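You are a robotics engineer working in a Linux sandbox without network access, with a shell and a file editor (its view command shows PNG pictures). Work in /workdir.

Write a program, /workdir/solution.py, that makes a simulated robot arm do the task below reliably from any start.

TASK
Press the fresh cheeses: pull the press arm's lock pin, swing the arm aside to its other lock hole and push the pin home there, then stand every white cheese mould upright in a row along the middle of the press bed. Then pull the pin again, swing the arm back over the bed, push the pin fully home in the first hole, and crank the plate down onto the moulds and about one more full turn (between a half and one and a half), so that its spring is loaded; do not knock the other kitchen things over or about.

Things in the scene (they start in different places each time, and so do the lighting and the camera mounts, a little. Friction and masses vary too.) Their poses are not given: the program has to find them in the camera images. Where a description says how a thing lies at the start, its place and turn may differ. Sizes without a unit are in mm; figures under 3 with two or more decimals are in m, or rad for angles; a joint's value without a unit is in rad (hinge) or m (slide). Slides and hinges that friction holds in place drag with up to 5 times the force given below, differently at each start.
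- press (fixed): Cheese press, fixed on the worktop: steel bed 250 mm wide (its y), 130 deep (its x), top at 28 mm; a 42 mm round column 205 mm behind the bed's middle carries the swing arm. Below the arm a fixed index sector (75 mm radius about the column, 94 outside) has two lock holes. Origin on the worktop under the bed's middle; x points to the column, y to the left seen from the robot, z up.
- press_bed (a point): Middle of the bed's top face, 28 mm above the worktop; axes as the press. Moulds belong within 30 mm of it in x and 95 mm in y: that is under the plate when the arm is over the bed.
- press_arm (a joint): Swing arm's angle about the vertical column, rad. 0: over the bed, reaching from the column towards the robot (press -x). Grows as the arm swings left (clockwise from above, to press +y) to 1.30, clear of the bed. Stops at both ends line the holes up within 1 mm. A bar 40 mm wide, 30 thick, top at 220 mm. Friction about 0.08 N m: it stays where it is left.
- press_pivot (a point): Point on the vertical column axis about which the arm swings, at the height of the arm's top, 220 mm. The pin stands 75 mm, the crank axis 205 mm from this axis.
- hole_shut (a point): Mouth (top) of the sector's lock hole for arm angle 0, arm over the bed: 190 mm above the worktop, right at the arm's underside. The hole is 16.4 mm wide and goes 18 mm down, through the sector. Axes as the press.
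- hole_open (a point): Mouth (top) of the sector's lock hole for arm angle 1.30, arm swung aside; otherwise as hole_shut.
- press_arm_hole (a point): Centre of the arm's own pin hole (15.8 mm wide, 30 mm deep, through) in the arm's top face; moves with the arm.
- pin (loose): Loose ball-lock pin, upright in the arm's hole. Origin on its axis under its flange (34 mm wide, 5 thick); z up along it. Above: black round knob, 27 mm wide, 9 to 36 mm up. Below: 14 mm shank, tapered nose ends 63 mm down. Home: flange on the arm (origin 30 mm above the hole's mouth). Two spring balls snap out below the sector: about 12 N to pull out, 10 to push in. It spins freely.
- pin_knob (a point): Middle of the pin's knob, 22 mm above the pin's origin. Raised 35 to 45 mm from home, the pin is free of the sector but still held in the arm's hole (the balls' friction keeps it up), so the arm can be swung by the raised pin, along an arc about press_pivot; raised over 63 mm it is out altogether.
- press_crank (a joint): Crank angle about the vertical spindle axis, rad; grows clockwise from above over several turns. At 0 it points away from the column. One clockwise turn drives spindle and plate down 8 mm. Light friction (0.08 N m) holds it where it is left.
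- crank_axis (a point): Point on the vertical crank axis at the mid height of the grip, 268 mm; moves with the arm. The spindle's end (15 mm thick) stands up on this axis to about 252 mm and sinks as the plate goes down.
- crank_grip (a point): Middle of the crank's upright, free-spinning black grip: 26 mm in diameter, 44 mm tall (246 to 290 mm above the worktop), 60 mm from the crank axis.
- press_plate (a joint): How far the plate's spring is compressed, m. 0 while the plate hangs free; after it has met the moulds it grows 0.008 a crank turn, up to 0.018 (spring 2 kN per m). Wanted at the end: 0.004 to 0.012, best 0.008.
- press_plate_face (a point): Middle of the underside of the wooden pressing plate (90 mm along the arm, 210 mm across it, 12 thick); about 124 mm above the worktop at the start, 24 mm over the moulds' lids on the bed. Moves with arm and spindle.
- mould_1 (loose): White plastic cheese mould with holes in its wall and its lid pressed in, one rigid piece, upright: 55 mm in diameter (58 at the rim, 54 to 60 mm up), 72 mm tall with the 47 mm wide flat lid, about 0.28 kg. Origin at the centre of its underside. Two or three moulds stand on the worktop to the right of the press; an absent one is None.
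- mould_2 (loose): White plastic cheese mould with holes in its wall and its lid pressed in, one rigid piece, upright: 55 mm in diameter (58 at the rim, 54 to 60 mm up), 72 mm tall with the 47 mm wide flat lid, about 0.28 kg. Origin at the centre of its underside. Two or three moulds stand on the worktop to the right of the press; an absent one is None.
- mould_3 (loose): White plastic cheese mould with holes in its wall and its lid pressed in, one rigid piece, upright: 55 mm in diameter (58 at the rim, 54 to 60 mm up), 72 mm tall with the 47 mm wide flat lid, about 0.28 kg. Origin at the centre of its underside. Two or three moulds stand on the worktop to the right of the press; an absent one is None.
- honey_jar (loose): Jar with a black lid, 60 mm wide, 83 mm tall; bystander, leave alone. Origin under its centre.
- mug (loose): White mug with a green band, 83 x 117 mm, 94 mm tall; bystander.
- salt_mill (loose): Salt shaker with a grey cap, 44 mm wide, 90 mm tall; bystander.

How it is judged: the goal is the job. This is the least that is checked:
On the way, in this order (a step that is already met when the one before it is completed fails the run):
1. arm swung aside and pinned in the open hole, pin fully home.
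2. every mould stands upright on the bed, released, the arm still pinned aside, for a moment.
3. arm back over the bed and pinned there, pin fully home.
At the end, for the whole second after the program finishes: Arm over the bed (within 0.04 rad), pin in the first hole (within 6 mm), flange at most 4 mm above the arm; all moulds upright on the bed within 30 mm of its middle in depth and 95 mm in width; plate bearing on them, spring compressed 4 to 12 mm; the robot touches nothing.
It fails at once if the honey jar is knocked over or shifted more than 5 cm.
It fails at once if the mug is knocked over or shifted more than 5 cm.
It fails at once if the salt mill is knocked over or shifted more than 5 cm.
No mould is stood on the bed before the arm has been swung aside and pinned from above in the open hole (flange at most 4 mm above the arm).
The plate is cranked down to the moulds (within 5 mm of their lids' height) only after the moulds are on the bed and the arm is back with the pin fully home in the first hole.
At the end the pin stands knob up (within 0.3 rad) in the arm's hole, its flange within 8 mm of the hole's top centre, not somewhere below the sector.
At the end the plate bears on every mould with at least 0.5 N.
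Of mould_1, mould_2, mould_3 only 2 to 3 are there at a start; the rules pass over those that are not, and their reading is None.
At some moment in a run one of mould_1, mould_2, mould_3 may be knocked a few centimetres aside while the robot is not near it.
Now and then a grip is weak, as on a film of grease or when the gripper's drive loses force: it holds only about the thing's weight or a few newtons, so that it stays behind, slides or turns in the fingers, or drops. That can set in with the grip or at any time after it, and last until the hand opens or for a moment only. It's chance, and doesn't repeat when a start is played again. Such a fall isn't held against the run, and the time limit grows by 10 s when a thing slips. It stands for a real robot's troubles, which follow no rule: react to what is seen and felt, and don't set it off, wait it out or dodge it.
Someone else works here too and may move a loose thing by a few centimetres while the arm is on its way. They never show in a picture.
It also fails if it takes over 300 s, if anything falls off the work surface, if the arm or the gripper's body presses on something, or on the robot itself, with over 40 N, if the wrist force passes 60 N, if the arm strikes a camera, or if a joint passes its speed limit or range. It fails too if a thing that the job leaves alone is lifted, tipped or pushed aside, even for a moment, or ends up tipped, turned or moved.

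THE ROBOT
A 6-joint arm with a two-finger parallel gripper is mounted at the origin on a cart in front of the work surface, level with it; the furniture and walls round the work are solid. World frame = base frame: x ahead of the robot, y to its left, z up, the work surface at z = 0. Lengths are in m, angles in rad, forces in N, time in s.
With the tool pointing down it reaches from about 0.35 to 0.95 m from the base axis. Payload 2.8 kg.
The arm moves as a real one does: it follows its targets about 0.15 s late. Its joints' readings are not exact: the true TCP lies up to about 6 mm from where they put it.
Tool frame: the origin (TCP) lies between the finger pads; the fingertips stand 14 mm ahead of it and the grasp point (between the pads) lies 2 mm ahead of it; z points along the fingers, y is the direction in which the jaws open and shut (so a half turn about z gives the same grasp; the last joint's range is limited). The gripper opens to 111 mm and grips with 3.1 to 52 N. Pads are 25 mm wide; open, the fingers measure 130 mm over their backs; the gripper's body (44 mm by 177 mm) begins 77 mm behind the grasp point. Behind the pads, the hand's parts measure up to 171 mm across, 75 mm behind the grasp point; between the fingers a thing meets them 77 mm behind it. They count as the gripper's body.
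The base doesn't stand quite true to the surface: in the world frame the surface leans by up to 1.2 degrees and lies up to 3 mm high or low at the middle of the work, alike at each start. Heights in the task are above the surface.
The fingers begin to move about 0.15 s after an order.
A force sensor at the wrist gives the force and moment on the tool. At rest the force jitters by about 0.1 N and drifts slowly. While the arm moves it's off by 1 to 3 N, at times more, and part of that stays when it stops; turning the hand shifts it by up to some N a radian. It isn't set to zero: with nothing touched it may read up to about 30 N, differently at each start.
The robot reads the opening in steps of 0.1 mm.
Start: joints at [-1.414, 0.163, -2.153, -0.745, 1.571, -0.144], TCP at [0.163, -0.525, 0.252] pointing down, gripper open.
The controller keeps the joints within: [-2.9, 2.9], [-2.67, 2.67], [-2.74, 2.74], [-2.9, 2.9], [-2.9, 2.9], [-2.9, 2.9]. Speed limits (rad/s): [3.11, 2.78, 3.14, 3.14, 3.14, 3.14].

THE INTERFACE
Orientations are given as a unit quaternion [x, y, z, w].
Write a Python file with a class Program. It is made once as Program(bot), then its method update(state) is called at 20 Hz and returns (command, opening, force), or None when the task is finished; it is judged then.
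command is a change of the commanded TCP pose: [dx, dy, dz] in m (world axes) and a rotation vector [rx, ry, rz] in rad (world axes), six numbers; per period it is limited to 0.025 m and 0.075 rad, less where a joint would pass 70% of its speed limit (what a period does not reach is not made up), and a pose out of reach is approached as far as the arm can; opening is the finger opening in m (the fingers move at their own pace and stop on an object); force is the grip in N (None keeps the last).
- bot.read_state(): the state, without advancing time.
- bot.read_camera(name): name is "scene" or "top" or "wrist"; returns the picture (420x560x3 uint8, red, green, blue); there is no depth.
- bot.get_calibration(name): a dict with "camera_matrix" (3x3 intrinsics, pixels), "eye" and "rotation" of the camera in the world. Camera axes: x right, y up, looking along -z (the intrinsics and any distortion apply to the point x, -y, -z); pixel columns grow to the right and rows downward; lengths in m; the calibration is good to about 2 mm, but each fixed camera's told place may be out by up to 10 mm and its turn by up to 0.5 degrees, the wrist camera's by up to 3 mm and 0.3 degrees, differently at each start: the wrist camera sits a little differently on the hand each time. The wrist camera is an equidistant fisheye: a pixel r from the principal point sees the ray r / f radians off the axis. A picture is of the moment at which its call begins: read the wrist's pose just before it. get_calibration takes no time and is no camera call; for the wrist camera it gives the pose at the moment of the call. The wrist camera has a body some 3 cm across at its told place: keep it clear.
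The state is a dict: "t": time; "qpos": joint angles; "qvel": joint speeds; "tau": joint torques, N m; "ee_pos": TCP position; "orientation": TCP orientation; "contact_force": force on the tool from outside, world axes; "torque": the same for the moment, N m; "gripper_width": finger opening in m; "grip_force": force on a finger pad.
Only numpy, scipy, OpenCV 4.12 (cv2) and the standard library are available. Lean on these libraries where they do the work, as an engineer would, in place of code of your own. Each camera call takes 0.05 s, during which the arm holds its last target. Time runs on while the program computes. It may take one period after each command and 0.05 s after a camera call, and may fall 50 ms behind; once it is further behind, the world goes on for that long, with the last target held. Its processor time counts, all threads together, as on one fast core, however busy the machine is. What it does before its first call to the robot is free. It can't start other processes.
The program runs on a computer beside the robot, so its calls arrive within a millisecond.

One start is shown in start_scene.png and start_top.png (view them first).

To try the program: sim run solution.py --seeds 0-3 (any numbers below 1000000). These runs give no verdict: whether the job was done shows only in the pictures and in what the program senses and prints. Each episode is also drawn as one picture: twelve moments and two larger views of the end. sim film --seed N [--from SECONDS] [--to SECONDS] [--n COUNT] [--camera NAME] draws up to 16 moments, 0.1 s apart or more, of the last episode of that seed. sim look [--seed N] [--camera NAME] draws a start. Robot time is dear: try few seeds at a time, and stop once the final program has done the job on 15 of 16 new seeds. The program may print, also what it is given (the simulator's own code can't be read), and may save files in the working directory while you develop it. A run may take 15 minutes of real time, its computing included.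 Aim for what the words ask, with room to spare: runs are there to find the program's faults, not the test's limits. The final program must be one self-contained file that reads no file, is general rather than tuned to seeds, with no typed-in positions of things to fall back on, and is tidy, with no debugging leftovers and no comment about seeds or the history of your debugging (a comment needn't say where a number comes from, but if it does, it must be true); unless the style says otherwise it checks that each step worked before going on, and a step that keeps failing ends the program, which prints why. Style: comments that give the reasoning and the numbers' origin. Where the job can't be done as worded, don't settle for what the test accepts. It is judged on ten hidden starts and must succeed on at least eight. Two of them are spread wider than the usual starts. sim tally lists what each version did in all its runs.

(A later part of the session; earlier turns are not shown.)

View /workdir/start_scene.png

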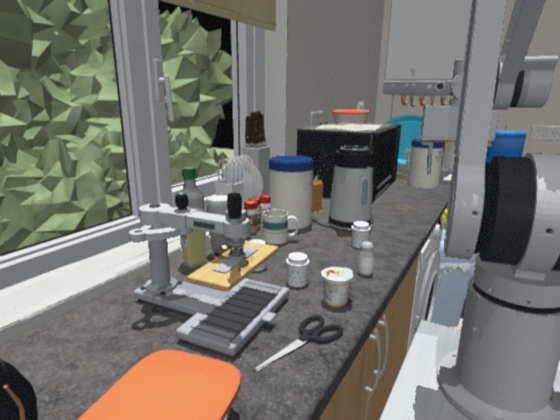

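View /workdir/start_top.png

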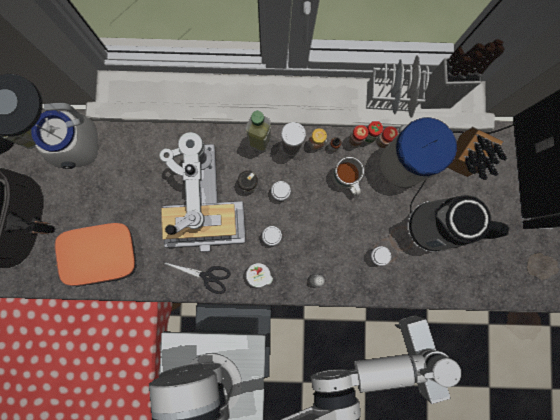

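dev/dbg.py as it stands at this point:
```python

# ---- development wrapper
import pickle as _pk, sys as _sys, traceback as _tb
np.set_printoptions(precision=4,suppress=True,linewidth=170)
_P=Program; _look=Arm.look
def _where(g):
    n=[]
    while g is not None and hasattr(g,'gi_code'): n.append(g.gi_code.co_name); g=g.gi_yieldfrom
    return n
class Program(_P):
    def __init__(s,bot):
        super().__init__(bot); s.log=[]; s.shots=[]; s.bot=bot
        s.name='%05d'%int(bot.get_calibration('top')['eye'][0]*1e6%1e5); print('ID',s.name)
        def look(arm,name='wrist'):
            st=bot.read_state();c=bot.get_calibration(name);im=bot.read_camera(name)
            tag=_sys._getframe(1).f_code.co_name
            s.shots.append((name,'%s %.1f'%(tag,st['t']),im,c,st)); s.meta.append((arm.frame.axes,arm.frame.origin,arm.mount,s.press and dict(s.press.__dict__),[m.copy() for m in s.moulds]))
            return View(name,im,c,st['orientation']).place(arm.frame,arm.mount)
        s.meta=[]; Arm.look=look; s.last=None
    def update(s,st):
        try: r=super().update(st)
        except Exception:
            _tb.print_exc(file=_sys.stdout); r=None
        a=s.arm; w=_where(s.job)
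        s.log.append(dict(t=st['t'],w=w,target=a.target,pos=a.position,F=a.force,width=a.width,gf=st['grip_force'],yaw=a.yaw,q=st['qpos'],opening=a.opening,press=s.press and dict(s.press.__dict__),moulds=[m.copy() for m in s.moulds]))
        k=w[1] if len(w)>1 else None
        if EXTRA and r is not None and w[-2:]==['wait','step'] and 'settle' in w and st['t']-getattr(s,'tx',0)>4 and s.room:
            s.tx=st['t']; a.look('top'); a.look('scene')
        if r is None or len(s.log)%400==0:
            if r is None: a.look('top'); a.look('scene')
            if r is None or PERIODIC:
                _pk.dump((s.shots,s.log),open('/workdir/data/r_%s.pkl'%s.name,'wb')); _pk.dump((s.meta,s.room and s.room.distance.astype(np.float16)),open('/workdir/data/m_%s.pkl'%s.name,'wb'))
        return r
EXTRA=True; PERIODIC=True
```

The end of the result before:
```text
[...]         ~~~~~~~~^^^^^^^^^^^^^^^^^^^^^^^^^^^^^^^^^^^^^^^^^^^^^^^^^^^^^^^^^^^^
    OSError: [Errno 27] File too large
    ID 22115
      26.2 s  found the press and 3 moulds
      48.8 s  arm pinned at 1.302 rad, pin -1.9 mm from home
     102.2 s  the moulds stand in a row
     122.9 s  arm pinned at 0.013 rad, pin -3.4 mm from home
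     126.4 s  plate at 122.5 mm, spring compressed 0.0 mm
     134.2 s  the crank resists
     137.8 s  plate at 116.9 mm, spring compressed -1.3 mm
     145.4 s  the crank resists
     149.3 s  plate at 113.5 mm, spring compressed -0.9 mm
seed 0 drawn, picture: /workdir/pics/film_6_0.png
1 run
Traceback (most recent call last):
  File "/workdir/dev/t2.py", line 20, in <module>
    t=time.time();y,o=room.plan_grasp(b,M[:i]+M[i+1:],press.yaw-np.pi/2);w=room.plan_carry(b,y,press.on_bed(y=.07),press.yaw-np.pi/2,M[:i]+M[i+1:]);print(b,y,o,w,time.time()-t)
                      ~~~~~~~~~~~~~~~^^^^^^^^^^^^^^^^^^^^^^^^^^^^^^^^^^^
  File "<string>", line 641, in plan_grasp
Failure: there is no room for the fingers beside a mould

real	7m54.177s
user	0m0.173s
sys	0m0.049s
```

```bash
cd /workdir; ls -la data/*.pkl; python3 -c "
import pickle
try: a=pickle.load(open('data/r0.pkl','rb'));print('ok')
except Exception as e: print(e)"
```

View /workdir/pics/film_6_0.png

```text
-rw-r--r-- 1 agent agent  3117113 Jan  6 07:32 data/m0.pkl
-rw-r--r-- 1 agent agent  2118442 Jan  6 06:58 data/p0_0.pkl
-rw-r--r-- 1 agent agent 13827498 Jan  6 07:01 data/p1.pkl
-rw-r--r-- 1 agent agent 67108864 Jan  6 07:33 data/r0.pkl
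-rw-r--r-- 1 agent agent 11524578 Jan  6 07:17 data/s20.pkl
-rw-r--r-- 1 agent agent 11524578 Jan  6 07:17 data/s23.pkl
-rw-r--r-- 1 agent agent 11524578 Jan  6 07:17 data/s6.pkl
pickle data was truncated
```

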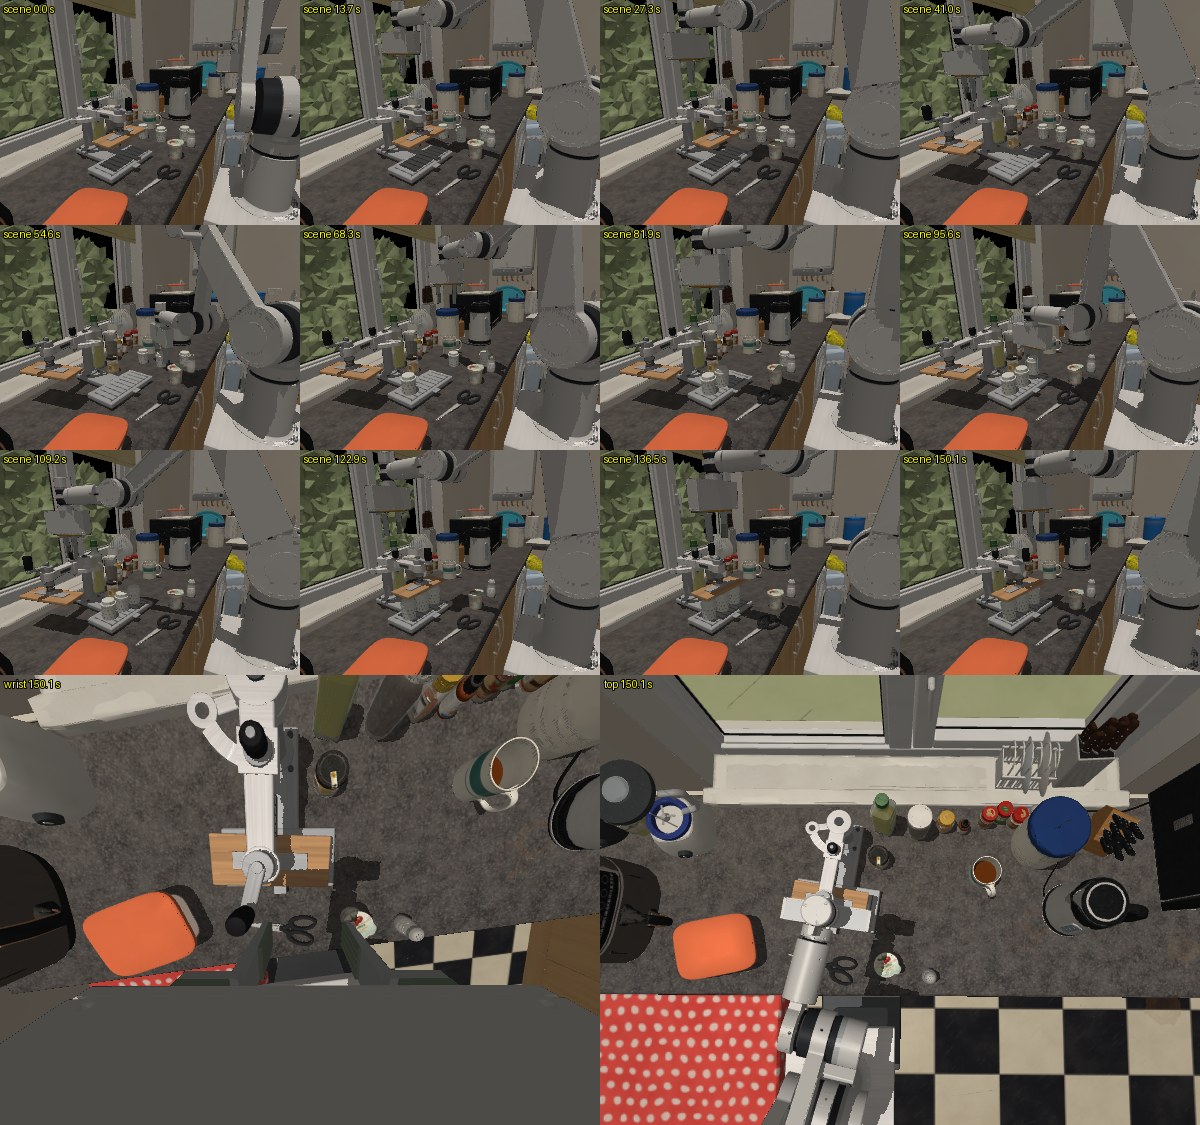

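```bash
cd /workdir; rm data/r0.pkl data/m0.pkl; cat > dev/dbg.py <<'E'

# ---- development wrapper
import pickle as _pk, sys as _sys, traceback as _tb, os as _os
np.set_printoptions(precision=4,suppress=True,linewidth=170)
_P=Program
def _where(g):
    n=[]
    while g is not None and hasattr(g,'gi_code'): n.append(g.gi_code.co_name); g=g.gi_yieldfrom
    return n
class Program(_P):
    def __init__(s,bot):
        super().__init__(bot); s.bot=bot; s.n=0
        s.name='%05d'%int(bot.get_calibration('top')['eye'][0]*1e6%1e5); print('ID',s.name)
        s.dir='/workdir/data/r_'+s.name; _os.makedirs(s.dir,exist_ok=True); s.f=open(s.dir+'/log','wb')
        def look(arm,name='wrist'):
            st=bot.read_state();c=bot.get_calibration(name);im=bot.read_camera(name)
            tag=_sys._getframe(1).f_code.co_name
            with open(s.dir+'/%03d'%s.n,'wb') as f: _pk.dump((name,'%s %.1f'%(tag,st['t']),im,c,st,(arm.frame.axes,arm.frame.origin,arm.mount,s.press and dict(s.press.__dict__),[m.copy() for m in s.moulds])),f)
            s.n+=1
            return View(name,im,c,st['orientation']).place(arm.frame,arm.mount)
        Arm.look=look
    def update(s,st):
        try: r=super().update(st)
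        except Exception:
            _tb.print_exc(file=_sys.stdout); r=None
        a=s.arm; w=_where(s.job)
        _pk.dump(dict(t=st['t'],w=w,target=a.target,pos=a.position,F=a.force,width=a.width,gf=st['grip_force'],yaw=a.yaw,q=st['qpos'],opening=a.opening,press=s.press and dict(s.press.__dict__),moulds=[m.copy() for m in s.moulds]),s.f); s.f.flush()
        if s.room and not hasattr(s,'sv'): s.sv=1; np.save(s.dir+'/room.npy',s.room.distance.astype(np.float16))
        if EXTRA and r is not None and w[-2:]==['wait','step'] and 'settle' in w and st['t']-getattr(s,'tx',0)>5 and s.room:
            s.tx=st['t']; a.look('top'); a.look('scene')
        if r is None: a.look('top'); a.look('scene')
        return r
EXTRA=True
E
cat > dev/go.sh <<'E'
#!/bin/bash
cd /workdir; cat solution.py dev/dbg.py $2 > dev/run.py; sim run dev/run.py --seeds $1 > dev/out.txt 2>&1; grep -v ' drawn' dev/out.txt; cat dev/out.txt >> dev/all.txt
python3 - <<'P'
import re,os,shutil
for s,i in re.findall(r'seed (\d+): .*?ID (\d+)',open('dev/out.txt').read(),re.S):
    if os.path.exists(f'data/r_{i}'): shutil.rmtree(f'data/r{s}',ignore_errors=True); os.rename(f'data/r_{i}',f'data/r{s}')
P
E
cat > dev/ld.py <<'E'
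import pickle,glob,sys,time
exec(open('/workdir/solution.py').read())
np.set_printoptions(precision=4,suppress=True,linewidth=190,legacy='1.25')
def shots(s): return [pickle.load(open(f,'rb')) for f in sorted(glob.glob(f'/workdir/data/r{s}/[0-9]*'))]
def view(sh):
    v=View(sh[0],sh[2],sh[3],sh[4]['orientation']).place(Frame(*sh[5][:2]),sh[5][2]);v.im=sh[2];v.tag=sh[1];v.press=sh[5][3] and Press(**sh[5][3]);v.moulds=sh[5][4];return v
def log(s):
    L=[];f=open(f'/workdir/data/r{s}/log','rb')
    while 1:
        try:L.append(pickle.load(f))
        except Exception: return L
def draw(v,outs=(),f=1):
    im=cv2.resize(v.im[...,::-1].copy(),None,fx=f,fy=f,interpolation=cv2.INTER_CUBIC)
    for o in outs:
        for p in v.project(o.seen_from(v)): cv2.circle(im,tuple(int(x) for x in (p+.5)*f),1 if f>1 else 0,(0,0,255),-1)
    cv2.putText(im,v.tag,(5,18),0,.6,(0,255,255),2)
    return im
def mont(ims,nc,name='/workdir/m.png'):
    ims=list(ims)
    while len(ims)%nc: ims.append(ims[0]*0)
    cv2.imwrite(name,np.vstack([np.hstack(ims[i:i+nc]) for i in range(0,len(ims),nc)]))
E
cat > dev/tr.py <<'E'
from ld import *
L=log(sys.argv[1])
if len(sys.argv)==2:
    for k,g in itertools.groupby(L,key=lambda l:[x for x in l['w'][2:] if x not in('step','wait','settle','tare','rise','move')]):
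        g=list(g)
        if k and k[-1]=='travel':continue
        F=np.array([l['F'] for l in g]);print('%.1f-%.1f'%(g[0]['t'],g[-1]['t']),'/'.join(k),'Fmax',F[np.linalg.norm(F,axis=1).argmax()].round(1),'w %.1f'%(g[-1]['width']*1e3))
else:
  for l in [l for l in L if float(sys.argv[2])<=l['t']<=float(sys.argv[3])][::int(sys.argv[4])]:
    p=l['press'];print('%.2f'%l['t'],[x for x in l['w'] if x not in('step','wait')][-1][:9],(l['target']*1e3).round(1),((l['pos']-l['target'])*1e3).round(1),l['F'].round(1),'w%.1f g%.0f'%(l['width']*1e3,l['gf']),'%.2f %.2f'%(l['yaw'],p['crank']))
E
time dev/go.sh 6; python3 dev/tr.py 6
```

```text
seed 6: ran (68.52 s, 3.32 s of it while the program computed)
  peaks (forces smoothed over 0.04 s; joint_speed as a share of its limit): {'wrist_N': 37.88, 'joint_speed': 0.41}; upsets: ['mould_1 knocked at 21.8 s']
  printed:
    ID 02022
      26.0 s  found the press and 2 moulds
      48.4 s  arm pinned at 1.298 rad, pin -2.5 mm from home
      67.1 s  stopped: a mould on the bed does not stand upright
1 run
31.5-31.8 shift_pin/release Fmax [-6.1 10.8  1.5] w 50.3
31.9-33.9 shift_pin/descend Fmax [-5.9 10.7  1.2] w 54.9
33.9-34.6 shift_pin/close Fmax [0.  1.8 1.7] w 25.6
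34.7-36.8 shift_pin/pull_pin Fmax [11.7  4.6 -9.1] w 25.6
36.8-41.1 shift_pin/swing_arm Fmax [-12.4  -3.7   1.7] w 25.6
41.1-41.7 shift_pin/swing_arm/relax Fmax [-15.1  -4.6   1.5] w 25.6
41.8-44.6 shift_pin/press_down Fmax [-13.6   3.2  23.9] w 25.6
44.6-45.0 relax Fmax [-13.6   4.   34.7] w 25.6
45.0-45.5 release Fmax [-1.4  3.4 21. ] w 50.8
51.8-53.5 shift_mould Fmax [-1.5  0.7 -0.1] w 84.0
53.5-55.2 shift_mould/descend Fmax [-0.3 -0.9 -0.4] w 84.0
55.3-56.0 shift_mould/close Fmax [-0.3  0.1 -2.5] w 54.5
56.1-60.5 shift_mould Fmax [-0.5  0.  -4.1] w 54.5
60.6-62.5 shift_mould/press_down Fmax [-1.4 -0.2  5.8] w 54.5
62.6-62.9 shift_mould/release Fmax [-3.5 -0.1 16.1] w 73.7
67.1-67.1  Fmax [0.1 0.3 2.5] w 78.0

real	4m29.817s
user	0m0.176s
sys	0m0.060s
```

```bash
cd /workdir; python3 dev/tr.py 6 33.8 45.4 2; python3 dev/tr.py 6 55.2 56.6 2;  python3 dev/tr.py 6 61.9 63 1; cat > dev/a.py <<'E'
from ld import *
S=shots(6);print([(i,s[0],s[1]) for i,s in enumerate(S)])
V=[view(s) for s in S if s[1].startswith('spot') or s[1].startswith('find_p') or s[1].startswith('pull')]+[view(S[-2]),view(S[-1])]
for v in V:
    if v.tag.startswith('spot'):
        g=Grid(v.press.on_bed()-.15,v.press.on_bed()+.15,.002);sc=mould_map(v,g,BED_TOP,False)[0];print(v.tag,v.moulds,peaks(sc,g,.2,.03)[:3])
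mont([draw(v) for v in V],3)
E
python3 dev/a.py
```

View /workdir/m.png

```text
33.80 settle [628.9  14.7 245.3] [ 0.  -0.6  1.1] [0.5 0.3 0.2] w54.9 g0 -0.04 0.00
33.90 tare [628.9  14.7 245.3] [ 0.1 -0.6  0.9] [0.4 0.  0.6] w54.9 g0 -0.04 0.00
34.00 tare [628.9  14.7 245.3] [ 0.1 -0.6  0.9] [ 0.3 -0.   0.7] w54.9 g0 -0.04 0.00
34.10 close [628.9  14.7 245.3] [ 0.1 -0.6  0.9] [ 0.  -0.1 -0. ] w54.9 g0 -0.04 0.00
34.20 close [628.9  14.7 245.3] [ 0.1 -0.6  0.9] [ 0.  -0.1 -0.2] w54.9 g0 -0.04 0.00
34.30 close [628.9  14.7 245.3] [ 0.1 -0.6  0.8] [-0.1  0.1 -0. ] w47.4 g0 -0.04 0.00
34.40 close [628.9  14.7 245.3] [ 0.1 -0.6  0.8] [ 0.2  0.2 -0.2] w35.6 g0 -0.04 0.00
34.50 close [628.9  14.8 245.3] [ 0.1 -0.5  0.9] [0.  1.8 1.7] w25.6 g40 -0.04 0.00
34.60 close [629.   14.8 245.3] [ 0.1 -0.5  0.9] [0.6 0.3 0.7] w25.6 g40 -0.04 0.00
34.70 pull_pin [629.   14.8 246.8] [ 0.1 -0.6 -0.6] [0.7 0.5 0.8] w25.6 g40 -0.04 0.00
34.85 pull_pin [629.   14.8 249.8] [ 0.1 -0.6 -3.6] [0.5 0.4 0.8] w25.6 g40 -0.04 0.00
34.95 pull_pin [629.   14.9 252.8] [ 0.  -0.6 -6.6] [0.3 0.2 0.7] w25.6 g40 -0.04 0.00
35.05 pull_pin [629.1  14.9 255.8] [-0.4 -0.6 -9.7] [2.7 0.6 6.4] w25.6 g40 -0.04 0.00
35.15 pull_pin [629.4  15.  258.8] [ -1.8  -0.5 -12. ] [ 9.   3.9 -4.3] w25.6 g40 -0.04 0.00
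35.25 pull_pin [629.8  15.2 261.8] [ -2.5  -0.6 -12.8] [11.7  4.6 -9.1] w25.6 g40 -0.04 0.00
35.35 pull_pin [630.1  15.4 264.8] [ -2.5  -0.8 -12.7] [ 5.3  3.7 -4.7] w25.6 g40 -0.04 0.00
35.45 pull_pin [630.2  15.5 267.8] [ -2.5  -1.  -12.8] [ 3.7  3.6 -4. ] w25.6 g40 -0.04 0.00
35.55 pull_pin [630.4  15.6 270.8] [ -2.3  -1.2 -12.4] [ 2.9  2.9 -5.5] w25.6 g40 -0.04 0.00
35.65 pull_pin [630.4  15.8 273.8] [ -1.7  -1.4 -10.2] [ 1.4  2.9 -5.7] w25.6 g40 -0.04 0.00
35.75 pull_pin [630.5  15.8 276.8] [-1.3 -1.6 -8.4] [ 0.5  1.5 -6.9] w25.6 g40 -0.04 0.00
35.85 pull_pin [630.4  15.9 279.8] [-0.6 -1.7 -6.8] [-0.8  1.3 -5.6] w25.6 g40 -0.04 0.00
35.95 pull_pin [630.4  15.9 282.8] [-0.3 -1.8 -6. ] [-1.2  1.3 -5.4] w25.6 g40 -0.04 0.00
36.05 pull_pin [630.3  16.  285. ] [-0.1 -1.9 -4.9] [-1.5  1.6 -5.1] w25.6 g40 -0.04 0.00
36.15 pull_pin [630.3  16.1 286.3] [ 0.1 -2.  -3.1] [-1.9  1.4 -4.8] w25.6 g40 -0.04 0.00
36.25 pull_pin [630.2  16.1 287. ] [ 0.2 -1.9 -1.4] [-1.5  0.7 -4. ] w25.6 g40 -0.04 0.00
36.35 pull_pin [630.1  16.1 287.4] [ 0.3 -1.4 -0.3] [-1.4 -0.6 -4.2] w25.6 g40 -0.04 0.00
36.45 pull_pin [630.1  16.1 287.6] [ 0.3 -1.1  0.2] [-1.6 -1.3 -3.8] w25.6 g40 -0.04 0.00
36.65 settle [630.1  16.1 287.6] [ 0.1 -0.9  0.5] [-0.8 -1.7 -4.1] w25.6 g40 -0.04 0.00
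36.75 settle [630.1  16.1 287.6] [ 0.1 -0.7  0.6] [-1.3 -1.2 -2.3] w25.6 g40 -0.04 0.00
36.90 swing_arm [630.   16.6 287.5] [ 0.2 -1.2  0.9] [-1.5 -1.6 -3.1] w25.6 g40 -0.05 0.00
37.00 swing_arm [630.1  17.9 287.3] [ 0.2 -2.4  1.1] [-1.1 -1.8 -2.8] w25.6 g40 -0.07 0.00
37.10 swing_arm [630.2  20.  287.3] [ 0.1 -3.9  1.2] [-1.8 -2.6 -0.3] w25.6 g40 -0.09 0.00
37.20 swing_arm [630.5  22.8 287.2] [-0.2 -5.4  1.2] [-1.2 -3.2 -3.5] w25.6 g40 -0.13 0.00
37.30 swing_arm [631.   26.3 287.1] [-0.8 -6.8  1.3] [-1.2 -3.1 -0.4] w25.6 g40 -0.18 0.00
37.40 swing_arm [631.8  30.4 287. ] [-1.5 -8.   1.8] [-1.  -2.6 -4.2] w25.6 g40 -0.23 0.00
37.50 swing_arm [632.8  34.4 286.9] [-1.9 -8.5  2.8] [-2.  -3.3 -3.1] w25.6 g40 -0.29 0.00
37.60 swing_arm [634.1  38.3 286.7] [-2.3 -8.5  4.3] [-1.9 -1.8 -4.4] w25.6 g40 -0.34 0.00
37.70 swing_arm [635.5  42.1 286.6] [-3.  -8.3  5.8] [-1.8 -2.1 -3.4] w25.6 g40 -0.40 0.00
37.80 swing_arm [637.2  45.9 286.4] [-3.3 -8.2  6.6] [-1.6 -2.3 -2.6] w25.6 g40 -0.45 0.00
37.90 swing_arm [639.1  49.6 286.4] [-3.6 -8.   6.8] [-2.3 -2.1 -1.9] w25.6 g40 -0.51 0.00
38.00 swing_arm [641.1  53.2 286.3] [-3.8 -7.8  6.8] [-2.5 -1.6 -0.7] w25.6 g40 -0.56 0.00
38.10 swing_arm [643.4  56.6 286.3] [-4.2 -7.6  6.9] [-2.7 -1.9 -0.5] w25.6 g40 -0.62 0.00
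38.20 swing_arm [645.8  60.  286.3] [-4.5 -7.4  6.9] [-2.9 -1.3 -0.4] w25.6 g40 -0.67 0.00
38.30 swing_arm [648.4  63.1 286.3] [-4.9 -7.   6.9] [-2.4 -1.2 -0.3] w25.6 g40 -0.73 0.00
38.40 swing_arm [651.3  66.1 286.2] [-5.2 -6.8  7. ] [-2.  -2.4 -0.4] w25.6 g40 -0.78 0.00
38.50 swing_arm [654.2  69.  286.2] [-5.6 -6.5  7. ] [-2.6 -1.2 -0.2] w25.6 g40 -0.84 0.00
38.60 swing_arm [657.3  71.7 286.2] [-5.9 -6.1  7.1] [-1.9 -1.1 -1. ] w25.6 g40 -0.89 0.00
38.70 swing_arm [660.6  74.2 286.2] [-6.2 -5.8  7. ] [-1.7 -1.5 -0.7] w25.6 g40 -0.95 0.00
38.80 swing_arm [664.   76.5 286.1] [-6.5 -5.4  7.1] [-2.7 -0.9 -0.8] w25.6 g40 -1.00 0.00
38.90 swing_arm [667.6  78.7 286.1] [-6.7 -5.1  7.1] [-1.7 -1.  -1. ] w25.6 g40 -1.06 0.00
39.00 swing_arm [671.2  80.6 286.1] [-7.  -4.7  7.2] [-2.5 -0.6 -1. ] w25.6 g40 -1.11 0.00
39.10 swing_arm [674.5  82.1 286. ] [-6.7 -4.1  7.3] [-2.8 -0.5 -0.6] w25.6 g40 -1.16 0.00
39.20 swing_arm [677.   83.2 286. ] [-5.7 -3.2  7.2] [-2.1 -1.3 -0.9] w25.6 g40 -1.20 0.00
39.30 swing_arm [679.   83.9 286. ] [-4.5 -2.3  7.2] [-1.4 -0.6 -0.8] w25.6 g40 -1.23 0.00
39.40 swing_arm [680.6  84.5 286. ] [-3.4 -1.7  7.2] [-1.5 -0.6 -0.8] w25.6 g40 -1.25 0.00
39.50 swing_arm [681.8  84.8 286. ] [-2.6 -1.4  7.2] [-1.1 -0.8  0.5] w25.6 g40 -1.27 0.00
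39.60 swing_arm [682.7  85.1 286. ] [-1.8 -1.   5.9] [-1.3 -0.7  1.1] w25.6 g40 -1.28 0.00
39.70 swing_arm [683.4  85.3 286.1] [-1.3 -0.9  3.7] [-1.  -1.1  0.9] w25.6 g40 -1.29 0.00
39.80 swing_arm [684.   85.4 286.1] [-1.2 -0.8  1.8] [-1.1 -1.   0.3] w25.6 g40 -1.30 0.00
39.90 swing_arm [684.6  85.6 286.1] [-1.3 -0.8  0.8] [-1.6 -1.3 -0.6] w25.6 g40 -1.30 0.00
40.00 swing_arm [685.1  85.7 286. ] [-1.3 -0.8  0.6] [-1.7 -1.3 -0.4] w25.6 g40 -1.31 0.00
40.10 swing_arm [685.7  85.8 286. ] [-1.3 -0.7  0.6] [-1.7 -1.2 -0.8] w25.6 g40 -1.32 0.00
40.20 swing_arm [686.3  85.9 286. ] [-1.2 -0.7  0.7] [-1.9 -1.3 -0.3] w25.6 g40 -1.33 0.00
40.30 swing_arm [686.9  86.  286. ] [-1.1 -0.6  0.7] [-1.8 -1.2 -0.7] w25.6 g40 -1.34 0.00
40.40 swing_arm [687.5  86.1 285.9] [-1.1 -0.6  0.7] [-1.8 -1.2 -0.8] w25.6 g40 -1.34 0.00
40.50 swing_arm [688.1  86.2 285.9] [-1.1 -0.6  0.7] [-1.6 -1.1 -0.9] w25.6 g40 -1.34 0.00
40.60 swing_arm [688.7  86.4 285.9] [-1.1 -0.6  0.7] [-1.8 -0.7 -0.5] w25.6 g40 -1.34 0.00
40.70 swing_arm [689.3  86.4 285.8] [-1.2 -0.6  0.5] [-3.3 -1.7 -1. ] w25.6 g40 -1.34 0.00
40.80 swing_arm [689.9  86.5 285.8] [-1.4 -0.7  0.3] [-5.2 -2.2  0.3] w25.6 g40 -1.34 0.00
40.90 swing_arm [690.5  86.6 285.8] [-1.7 -0.7 -0.1] [-7.5 -2.7  0.2] w25.6 g40 -1.34 0.00
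41.00 swing_arm [691.1  86.7 285.9] [-2.  -0.7 -0.4] [-9.8 -3.3  0.8] w25.6 g40 -1.34 0.00
41.10 swing_arm [691.7  86.7 285.9] [-2.3 -0.8 -0.8] [-12.4  -3.7   1.7] w25.6 g40 -1.34 0.00
41.20 relax [691.2  86.6 286. ] [-1.6 -0.6 -1.2] [-14.1  -4.1   1.3] w25.6 g40 -1.34 0.00
41.30 relax [690.7  86.4 286. ] [-1.  -0.4 -1.5] [-14.6  -4.1   0.9] w25.8 g40 -1.34 0.00
41.40 relax [690.2  86.2 286. ] [-0.5 -0.3 -1.6] [-14.2  -4.3   0.1] w25.6 g40 -1.34 0.00
41.50 relax [689.7  86.1 286. ] [ 0.  -0.1 -1.6] [-14.4  -4.3   0.3] w25.6 g40 -1.34 0.00
41.60 relax [689.2  85.9 286. ] [ 0.5  0.  -1.6] [-14.2  -4.3  -0.1] w25.6 g40 -1.34 0.00
41.70 relax [688.7  85.8 286. ] [ 1.   0.2 -1.6] [-14.2  -4.2   0.2] w25.6 g40 -1.34 0.00
41.80 press_dow [688.1  85.6 283. ] [1.6 0.4 1.4] [-14.4  -4.3   0.2] w25.6 g40 -1.34 0.00
41.90 press_dow [687.6  85.4 280. ] [2.  0.5 4.3] [-11.9  -4.1   2.6] w25.6 g40 -1.34 0.00
42.00 press_dow [687.3  85.3 277. ] [1.7 0.7 6.1] [-7.5 -2.9  1.2] w25.6 g40 -1.34 0.00
42.10 press_dow [687.1  85.2 274. ] [1.7 0.8 8.1] [-6.4 -2.5  0.8] w25.6 g40 -1.34 0.00
42.20 press_dow [686.8  85.1 271. ] [1.7 0.9 9.5] [-5.7 -2.4  1.3] w25.6 g40 -1.34 0.00
42.30 press_dow [686.6  85.  268. ] [1.8 0.9 9.7] [-5.  -1.8  1.6] w25.6 g40 -1.34 0.00
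42.40 press_dow [686.4  85.  265. ] [1.9 1.  9.6] [-4.  -1.9  1.3] w25.6 g40 -1.34 0.00
42.50 press_dow [686.3  84.9 262. ] [1.8 1.1 9.2] [-3.2 -1.7  1.5] w25.6 g40 -1.34 0.00
42.60 press_dow [686.2  84.8 259.1] [1.2 1.2 8.2] [-0.8 -0.6  1.2] w25.6 g40 -1.34 0.00
42.70 press_dow [686.3  84.8 256.8] [1.  1.3 7.1] [ 1.1 -0.4  1.5] w25.6 g40 -1.34 0.00
42.80 press_dow [686.3  84.8 255.2] [0.5 1.3 5.5] [ 1.2 -0.5  1.4] w25.6 g40 -1.34 0.00
42.90 press_dow [686.4  84.8 254. ] [0.2 1.3 4. ] [ 1.4 -1.1  1.1] w25.6 g40 -1.34 0.00
43.00 press_dow [686.4  84.7 253.1] [-0.   1.3  2.9] [ 1.8 -1.5  0.9] w25.6 g40 -1.34 0.00
43.10 press_dow [686.5  84.7 252.3] [-0.1  1.4  2.5] [ 2.1 -2.   1. ] w25.6 g40 -1.34 0.00
43.20 press_dow [686.6  84.6 251.5] [-0.2  1.5  2.3] [ 2.1 -1.7  0.4] w25.6 g40 -1.34 0.00
43.30 press_dow [686.7  84.5 250.7] [-0.3  1.6  2.3] [ 2.1 -1.8  0.5] w25.6 g40 -1.34 0.00
43.40 press_dow [686.8  84.5 249.9] [-0.3  1.1  2.2] [ 1.9 -0.1  0.4] w25.6 g40 -1.34 0.00
43.50 press_dow [686.8  84.5 249.1] [-0.4  0.4  1.9] [ 1.6  0.2 -1.4] w25.6 g40 -1.34 0.00
43.60 press_dow [686.9  84.5 248.3] [-0.4  0.1  1.6] [ 2.   1.3 -2.4] w25.6 g40 -1.34 0.00
43.70 press_dow [687.   84.6 247.5] [-0.6 -0.   1.4] [ 2.1  1.5 -4.4] w25.6 g40 -1.34 0.00
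43.80 press_dow [687.   84.6 246.7] [-0.5 -0.2  1.4] [-0.2  0.7 -2.7] w25.6 g40 -1.34 0.00
43.90 press_dow [687.   84.7 245.9] [-0.2 -0.3  1.8] [-0.6  0.5 -2. ] w25.6 g40 -1.34 0.00
44.00 press_dow [686.9  84.7 245.1] [ 0.  -0.3  2.2] [-0.5  0.6 -1.8] w25.6 g40 -1.34 0.00
44.10 press_dow [686.9  84.7 244.3] [ 0.3 -0.3  2.6] [-0.9  0.3  2. ] w25.6 g40 -1.34 0.00
44.20 press_dow [686.8  84.7 243.5] [ 0.8 -0.3  3.3] [-2.3  0.4  6.1] w25.6 g40 -1.34 0.00
44.30 press_dow [686.7  84.8 242.8] [ 1.3 -0.3  4. ] [-3.3  2.   9.1] w25.6 g40 -1.34 0.00
44.40 press_dow [686.4  84.9 242.3] [ 1.8 -0.4  4.4] [-8.4  2.9 15.4] w25.6 g40 -1.34 0.00
44.50 press_dow [686.  85. 242.] [ 2.3 -0.5  4.8] [-11.2   3.3  19.2] w25.6 g40 -1.34 0.00
44.60 press_dow [685.5  85.1 241.7] [ 2.8 -0.6  5. ] [-13.6   3.2  23.9] w25.6 g40 -1.34 0.00
44.70 relax [684.8  85.3 242.8] [ 3.5 -0.8  3.8] [-16.    3.5  29. ] w25.6 g40 -1.34 0.00
44.80 relax [684.2  85.4 244.1] [ 4.1 -0.9  2.5] [-15.9   3.6  32.8] w25.6 g40 -1.34 0.00
44.90 relax [683.6  85.5 245.5] [ 4.7 -1.   1.2] [-14.2   3.8  34.4] w25.6 g40 -1.34 0.00
45.00 relax [683.2  85.7 246.8] [ 5.1 -1.2 -0.1] [-9.   3.9 29.8] w25.6 g40 -1.34 0.00
45.10 release [683.2  85.7 246.8] [ 4.7 -1.3  0. ] [ 0.6  2.5 16.2] w25.6 g40 -1.34 0.00
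45.20 release [683.2  85.7 246.8] [ 4.3 -1.3  0.1] [ 1.1  1.1 13. ] w25.6 g40 -1.34 0.00
45.30 release [683.2  85.7 246.8] [ 2.3 -1.3 -2.3] [ 0.3 -0.1 -1. ] w33.3 g0 -1.34 0.00
45.40 release [683.2  85.7 246.8] [ 1.1 -1.4 -3.4] [ 0.1 -0.  -0.9] w45.0 g0 -1.34 0.00
55.21 settle [ 658.2 -146.3   44.5] [-1.1  0.  -0. ] [-0.3 -0.2 -0.3] w84.0 g0 -3.12 0.00
55.31 tare [ 658.2 -146.3   44.5] [-0.9 -0.   0.1] [ 0.1 -0.  -0.2] w84.0 g0 -3.12 0.00
55.41 close [ 658.2 -146.3   44.5] [-0.9 -0.   0.1] [-0.1  0.1  0. ] w84.0 g0 -3.12 0.00
55.51 close [ 658.2 -146.3   44.5] [-0.9 -0.1  0.2] [ 0.2 -0.  -0.2] w84.0 g0 -3.12 0.00
55.61 close [ 658.2 -146.3   44.5] [-0.9 -0.1  0.2] [-0.2 -0.3  0.1] w81.4 g0 -3.12 0.00
55.71 close [ 658.2 -146.3   44.5] [-0.9 -0.1  0.2] [-0.1  0.1 -0.1] w70.7 g0 -3.12 0.00
55.81 close [ 658.2 -146.3   44.5] [-0.9 -0.1  0.2] [-0.1 -0.3  0.1] w58.6 g0 -3.12 0.00
55.91 close [ 658.2 -146.3   44.5] [-0.9 -0.2  0.2] [-0.   0.   0.6] w54.5 g30 -3.12 0.00
56.01 close [ 658.2 -146.3   44.5] [-0.6 -0.3  0.2] [-0.1  0.3 -2.3] w54.5 g30 -3.12 0.00
56.17 move [ 658.2 -146.3   48.5] [-0.2 -0.4 -3.8] [-0.5  0.3 -0.7] w54.5 g30 -3.12 0.00
56.27 move [ 658.2 -146.3   58.6] [ -0.2  -0.4 -13.9] [-0.4  0.2 -0.4] w54.5 g30 -3.12 0.00
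56.37 move [ 658.2 -146.3   71.7] [ -0.6  -0.3 -25.7] [-0.3  0.1 -3.1] w54.5 g30 -3.12 0.00
56.47 move [ 658.2 -146.3   84.9] [ -0.8  -0.3 -29.4] [-0.6 -0.1 -2.8] w54.5 g30 -3.12 0.00
56.57 move [ 658.2 -146.3   95. ] [  0.7  -1.  -22.9] [ 0.3 -0.4 -1.6] w54.5 g30 -3.12 0.00
61.92 press_dow [500.4  64.5  75.9] [ 0.2 -0.4  2.3] [-0.   0.1  0.5] w54.5 g30 -1.61 0.00
61.97 press_dow [500.4  64.5  75.5] [ 0.2 -0.4  2.3] [-0.3 -0.1  0.3] w54.5 g30 -1.61 0.00
62.02 press_dow [500.4  64.5  75.1] [ 0.1 -0.4  2.2] [-0.1 -0.   0.4] w54.5 g30 -1.61 0.00
62.07 press_dow [500.4  64.5  74.7] [ 0.1 -0.4  2.2] [-0.3 -0.2 -0. ] w54.5 g30 -1.61 0.00
62.12 press_dow [500.4  64.5  74.3] [ 0.1 -0.4  2.2] [ 0.3 -0.3  0.1] w54.5 g30 -1.61 0.00
62.17 press_dow [500.4  64.5  73.9] [ 0.1 -0.4  2.2] [ 0.1 -0.3  0.3] w54.5 g30 -1.61 0.00
62.22 press_dow [500.4  64.5  73.5] [ 0.1 -0.4  2.2] [ 0.1 -0.3  0.2] w54.5 g30 -1.61 0.00
62.27 press_dow [500.4  64.5  73.1] [ 0.1 -0.4  2.2] [ 0.3  0.  -0.1] w54.5 g30 -1.61 0.00
62.32 press_dow [500.4  64.5  72.7] [ 0.1 -0.4  2.2] [ 0.   0.2 -0.1] w54.5 g30 -1.61 0.00
62.37 press_dow [500.4  64.5  72.3] [ 0.1 -0.4  2.2] [-0.   0.1  0.2] w54.5 g30 -1.61 0.00
62.42 press_dow [500.4  64.5  71.9] [ 0.1 -0.4  2.2] [-0.1 -0.3  0.1] w54.5 g30 -1.61 0.00
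62.47 press_dow [500.4  64.5  71.5] [ 0.1 -0.4  2.2] [-0.2 -0.2  0.2] w54.5 g30 -1.61 0.00
62.52 press_dow [500.4  64.5  71.4] [ 0.3 -0.4  2.1] [-1.4 -0.2  5.8] w54.5 g30 -1.61 0.00
62.57 release [500.4  64.5  71.4] [ 0.6 -0.4  2.1] [-2.3 -0.2 10.2] w54.5 g30 -1.61 0.00
62.62 release [500.4  64.5  71.4] [ 0.8 -0.4  2. ] [-3.   0.1 13.2] w54.5 g30 -1.61 0.00
62.67 release [500.4  64.5  71.4] [ 1.  -0.4  2. ] [-3.5 -0.1 15.2] w54.5 g30 -1.61 0.00
62.72 release [500.4  64.5  71.4] [ 1.1 -0.4  2. ] [-3.5 -0.1 16.1] w54.5 g30 -1.61 0.00
62.77 release [500.4  64.5  71.4] [ 1.  -0.4  1.8] [0.7 0.2 3.3] w57.2 g0 -1.61 0.00
62.82 release [500.4  64.5  71.4] [ 0.9 -0.4  1.6] [ 0.4 -0.5  3. ] w62.2 g0 -1.61 0.00
62.87 release [500.4  64.5  71.4] [ 0.7 -0.4  1.3] [-0.2 -0.2  2.6] w67.8 g0 -1.61 0.00
62.92 release [500.4  64.5  71.4] [ 0.7 -0.4  1.2] [-0.3 -0.1  2.6] w73.7 g0 -1.61 0.00
62.97 move [500.4  64.5  72.5] [ 0.7 -0.4  0.1] [-0.1 -0.2  2.5] w76.5 g0 -1.61 0.00
[(0, 'top', 'survey 0.0'), (1, 'wrist', 'survey 2.6'), (2, 'wrist', 'survey 4.1'), (3, 'wrist', 'survey 5.5'), (4, 'wrist', 'survey 6.7'), (5, 'wrist', 'survey 8.1'), (6, 'wrist', 'survey 9.6'), (7, 'wrist', 'survey 10.8'), (8, 'wrist', 'survey 12.7'), (9, 'wrist', 'survey 13.9'), (10, 'wrist', 'survey 15.7'), (11, 'wrist', 'survey 17.1'), (12, 'wrist', 'survey 18.9'), (13, 'wrist', 'survey 20.0'), (14, 'wrist', 'survey 23.1'), (15, 'wrist', 'survey 24.8'), (16, 'wrist', 'survey 26.0'), (17, 'top', 'update 29.4'), (18, 'scene', 'update 29.5'), (19, 'wrist', 'look_at_arm 29.8'), (20, 'wrist', 'look_at_arm 31.0'), (21, 'wrist', 'pull_pin 34.7'), (22, 'top', 'update 36.5'), (23, 'scene', 'update 36.5'), (24, 'wrist', 'pull_pin 36.8'), (25, 'top', 'update 47.0'), (26, 'scene', 'update 47.0'), (27, 'wrist', 'look_at_arm 47.3'), (28, 'wrist', 'look_at_arm 48.4'), (29, 'wrist', 'spot_moulds 51.2'), (30, 'top', 'update 53.0'), (31, 'scene', 'update 53.0'), (32, 'wrist', 'spot_moulds 53.4'), (33, 'top', 'update 59.7'), (34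, 'scene', 'update 59.8'), (35, 'top', 'update 64.8'), (36, 'scene', 'update 64.8'), (37, 'wrist', 'spot_moulds 65.1'), (38, 'wrist', 'spot_moulds 65.9'), (39, 'wrist', 'spot_moulds 67.1'), (40, 'top', 'update 67.1'), (41, 'scene', 'update 67.2')]
spot_moulds 51.2 [array([ 0.6525, -0.1453,  0.    ]), array([ 0.3025, -0.3278,  0.    ])] [(0.4229386, array([0.6407, 0.0676, 0.    ])), (0.36939797, array([0.6107, 0.0056, 0.    ])), (0.358573, array([0.5907, 0.0656, 0.    ]))]
spot_moulds 53.4 [array([ 0.6576, -0.1467,  0.0003]), array([ 0.3025, -0.3278,  0.    ])] [(0.34784824, array([ 0.5927, -0.0944,  0.    ])), (0.25969067, array([ 0.6067, -0.0264,  0.    ])), (0.23940286, array([ 0.5447, -0.0864,  0.    ]))]
spot_moulds 65.1 [array([0.5004, 0.0645, 0.0297]), array([ 0.3025, -0.3278,  0.    ])] [(0.37439817, array([0.3987, 0.0736, 0.    ])), (0.36526668, array([0.4987, 0.0656, 0.    ])), (0.34751433, array([0.5967, 0.0296, 0.    ]))]
spot_moulds 65.9 [array([0.5004, 0.0645, 0.0297]), array([ 0.3025, -0.3278,  0.    ])] [(0.40072754, array([0.4047, 0.1116, 0.    ])), (0.3356811, array([0.5967, 0.0356, 0.    ])), (0.32977077, array([0.5307, 0.1016, 0.    ]))]
spot_moulds 67.1 [array([0.5004, 0.0645, 0.0297]), array([ 0.3025, -0.3278,  0.    ])] [(0.3766109, array([0.3987, 0.0136, 0.    ])), (0.366839, array([0.6187, 0.0196, 0.    ])), (0.3328932, array([0.4747, 0.0076, 0.    ]))]
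```

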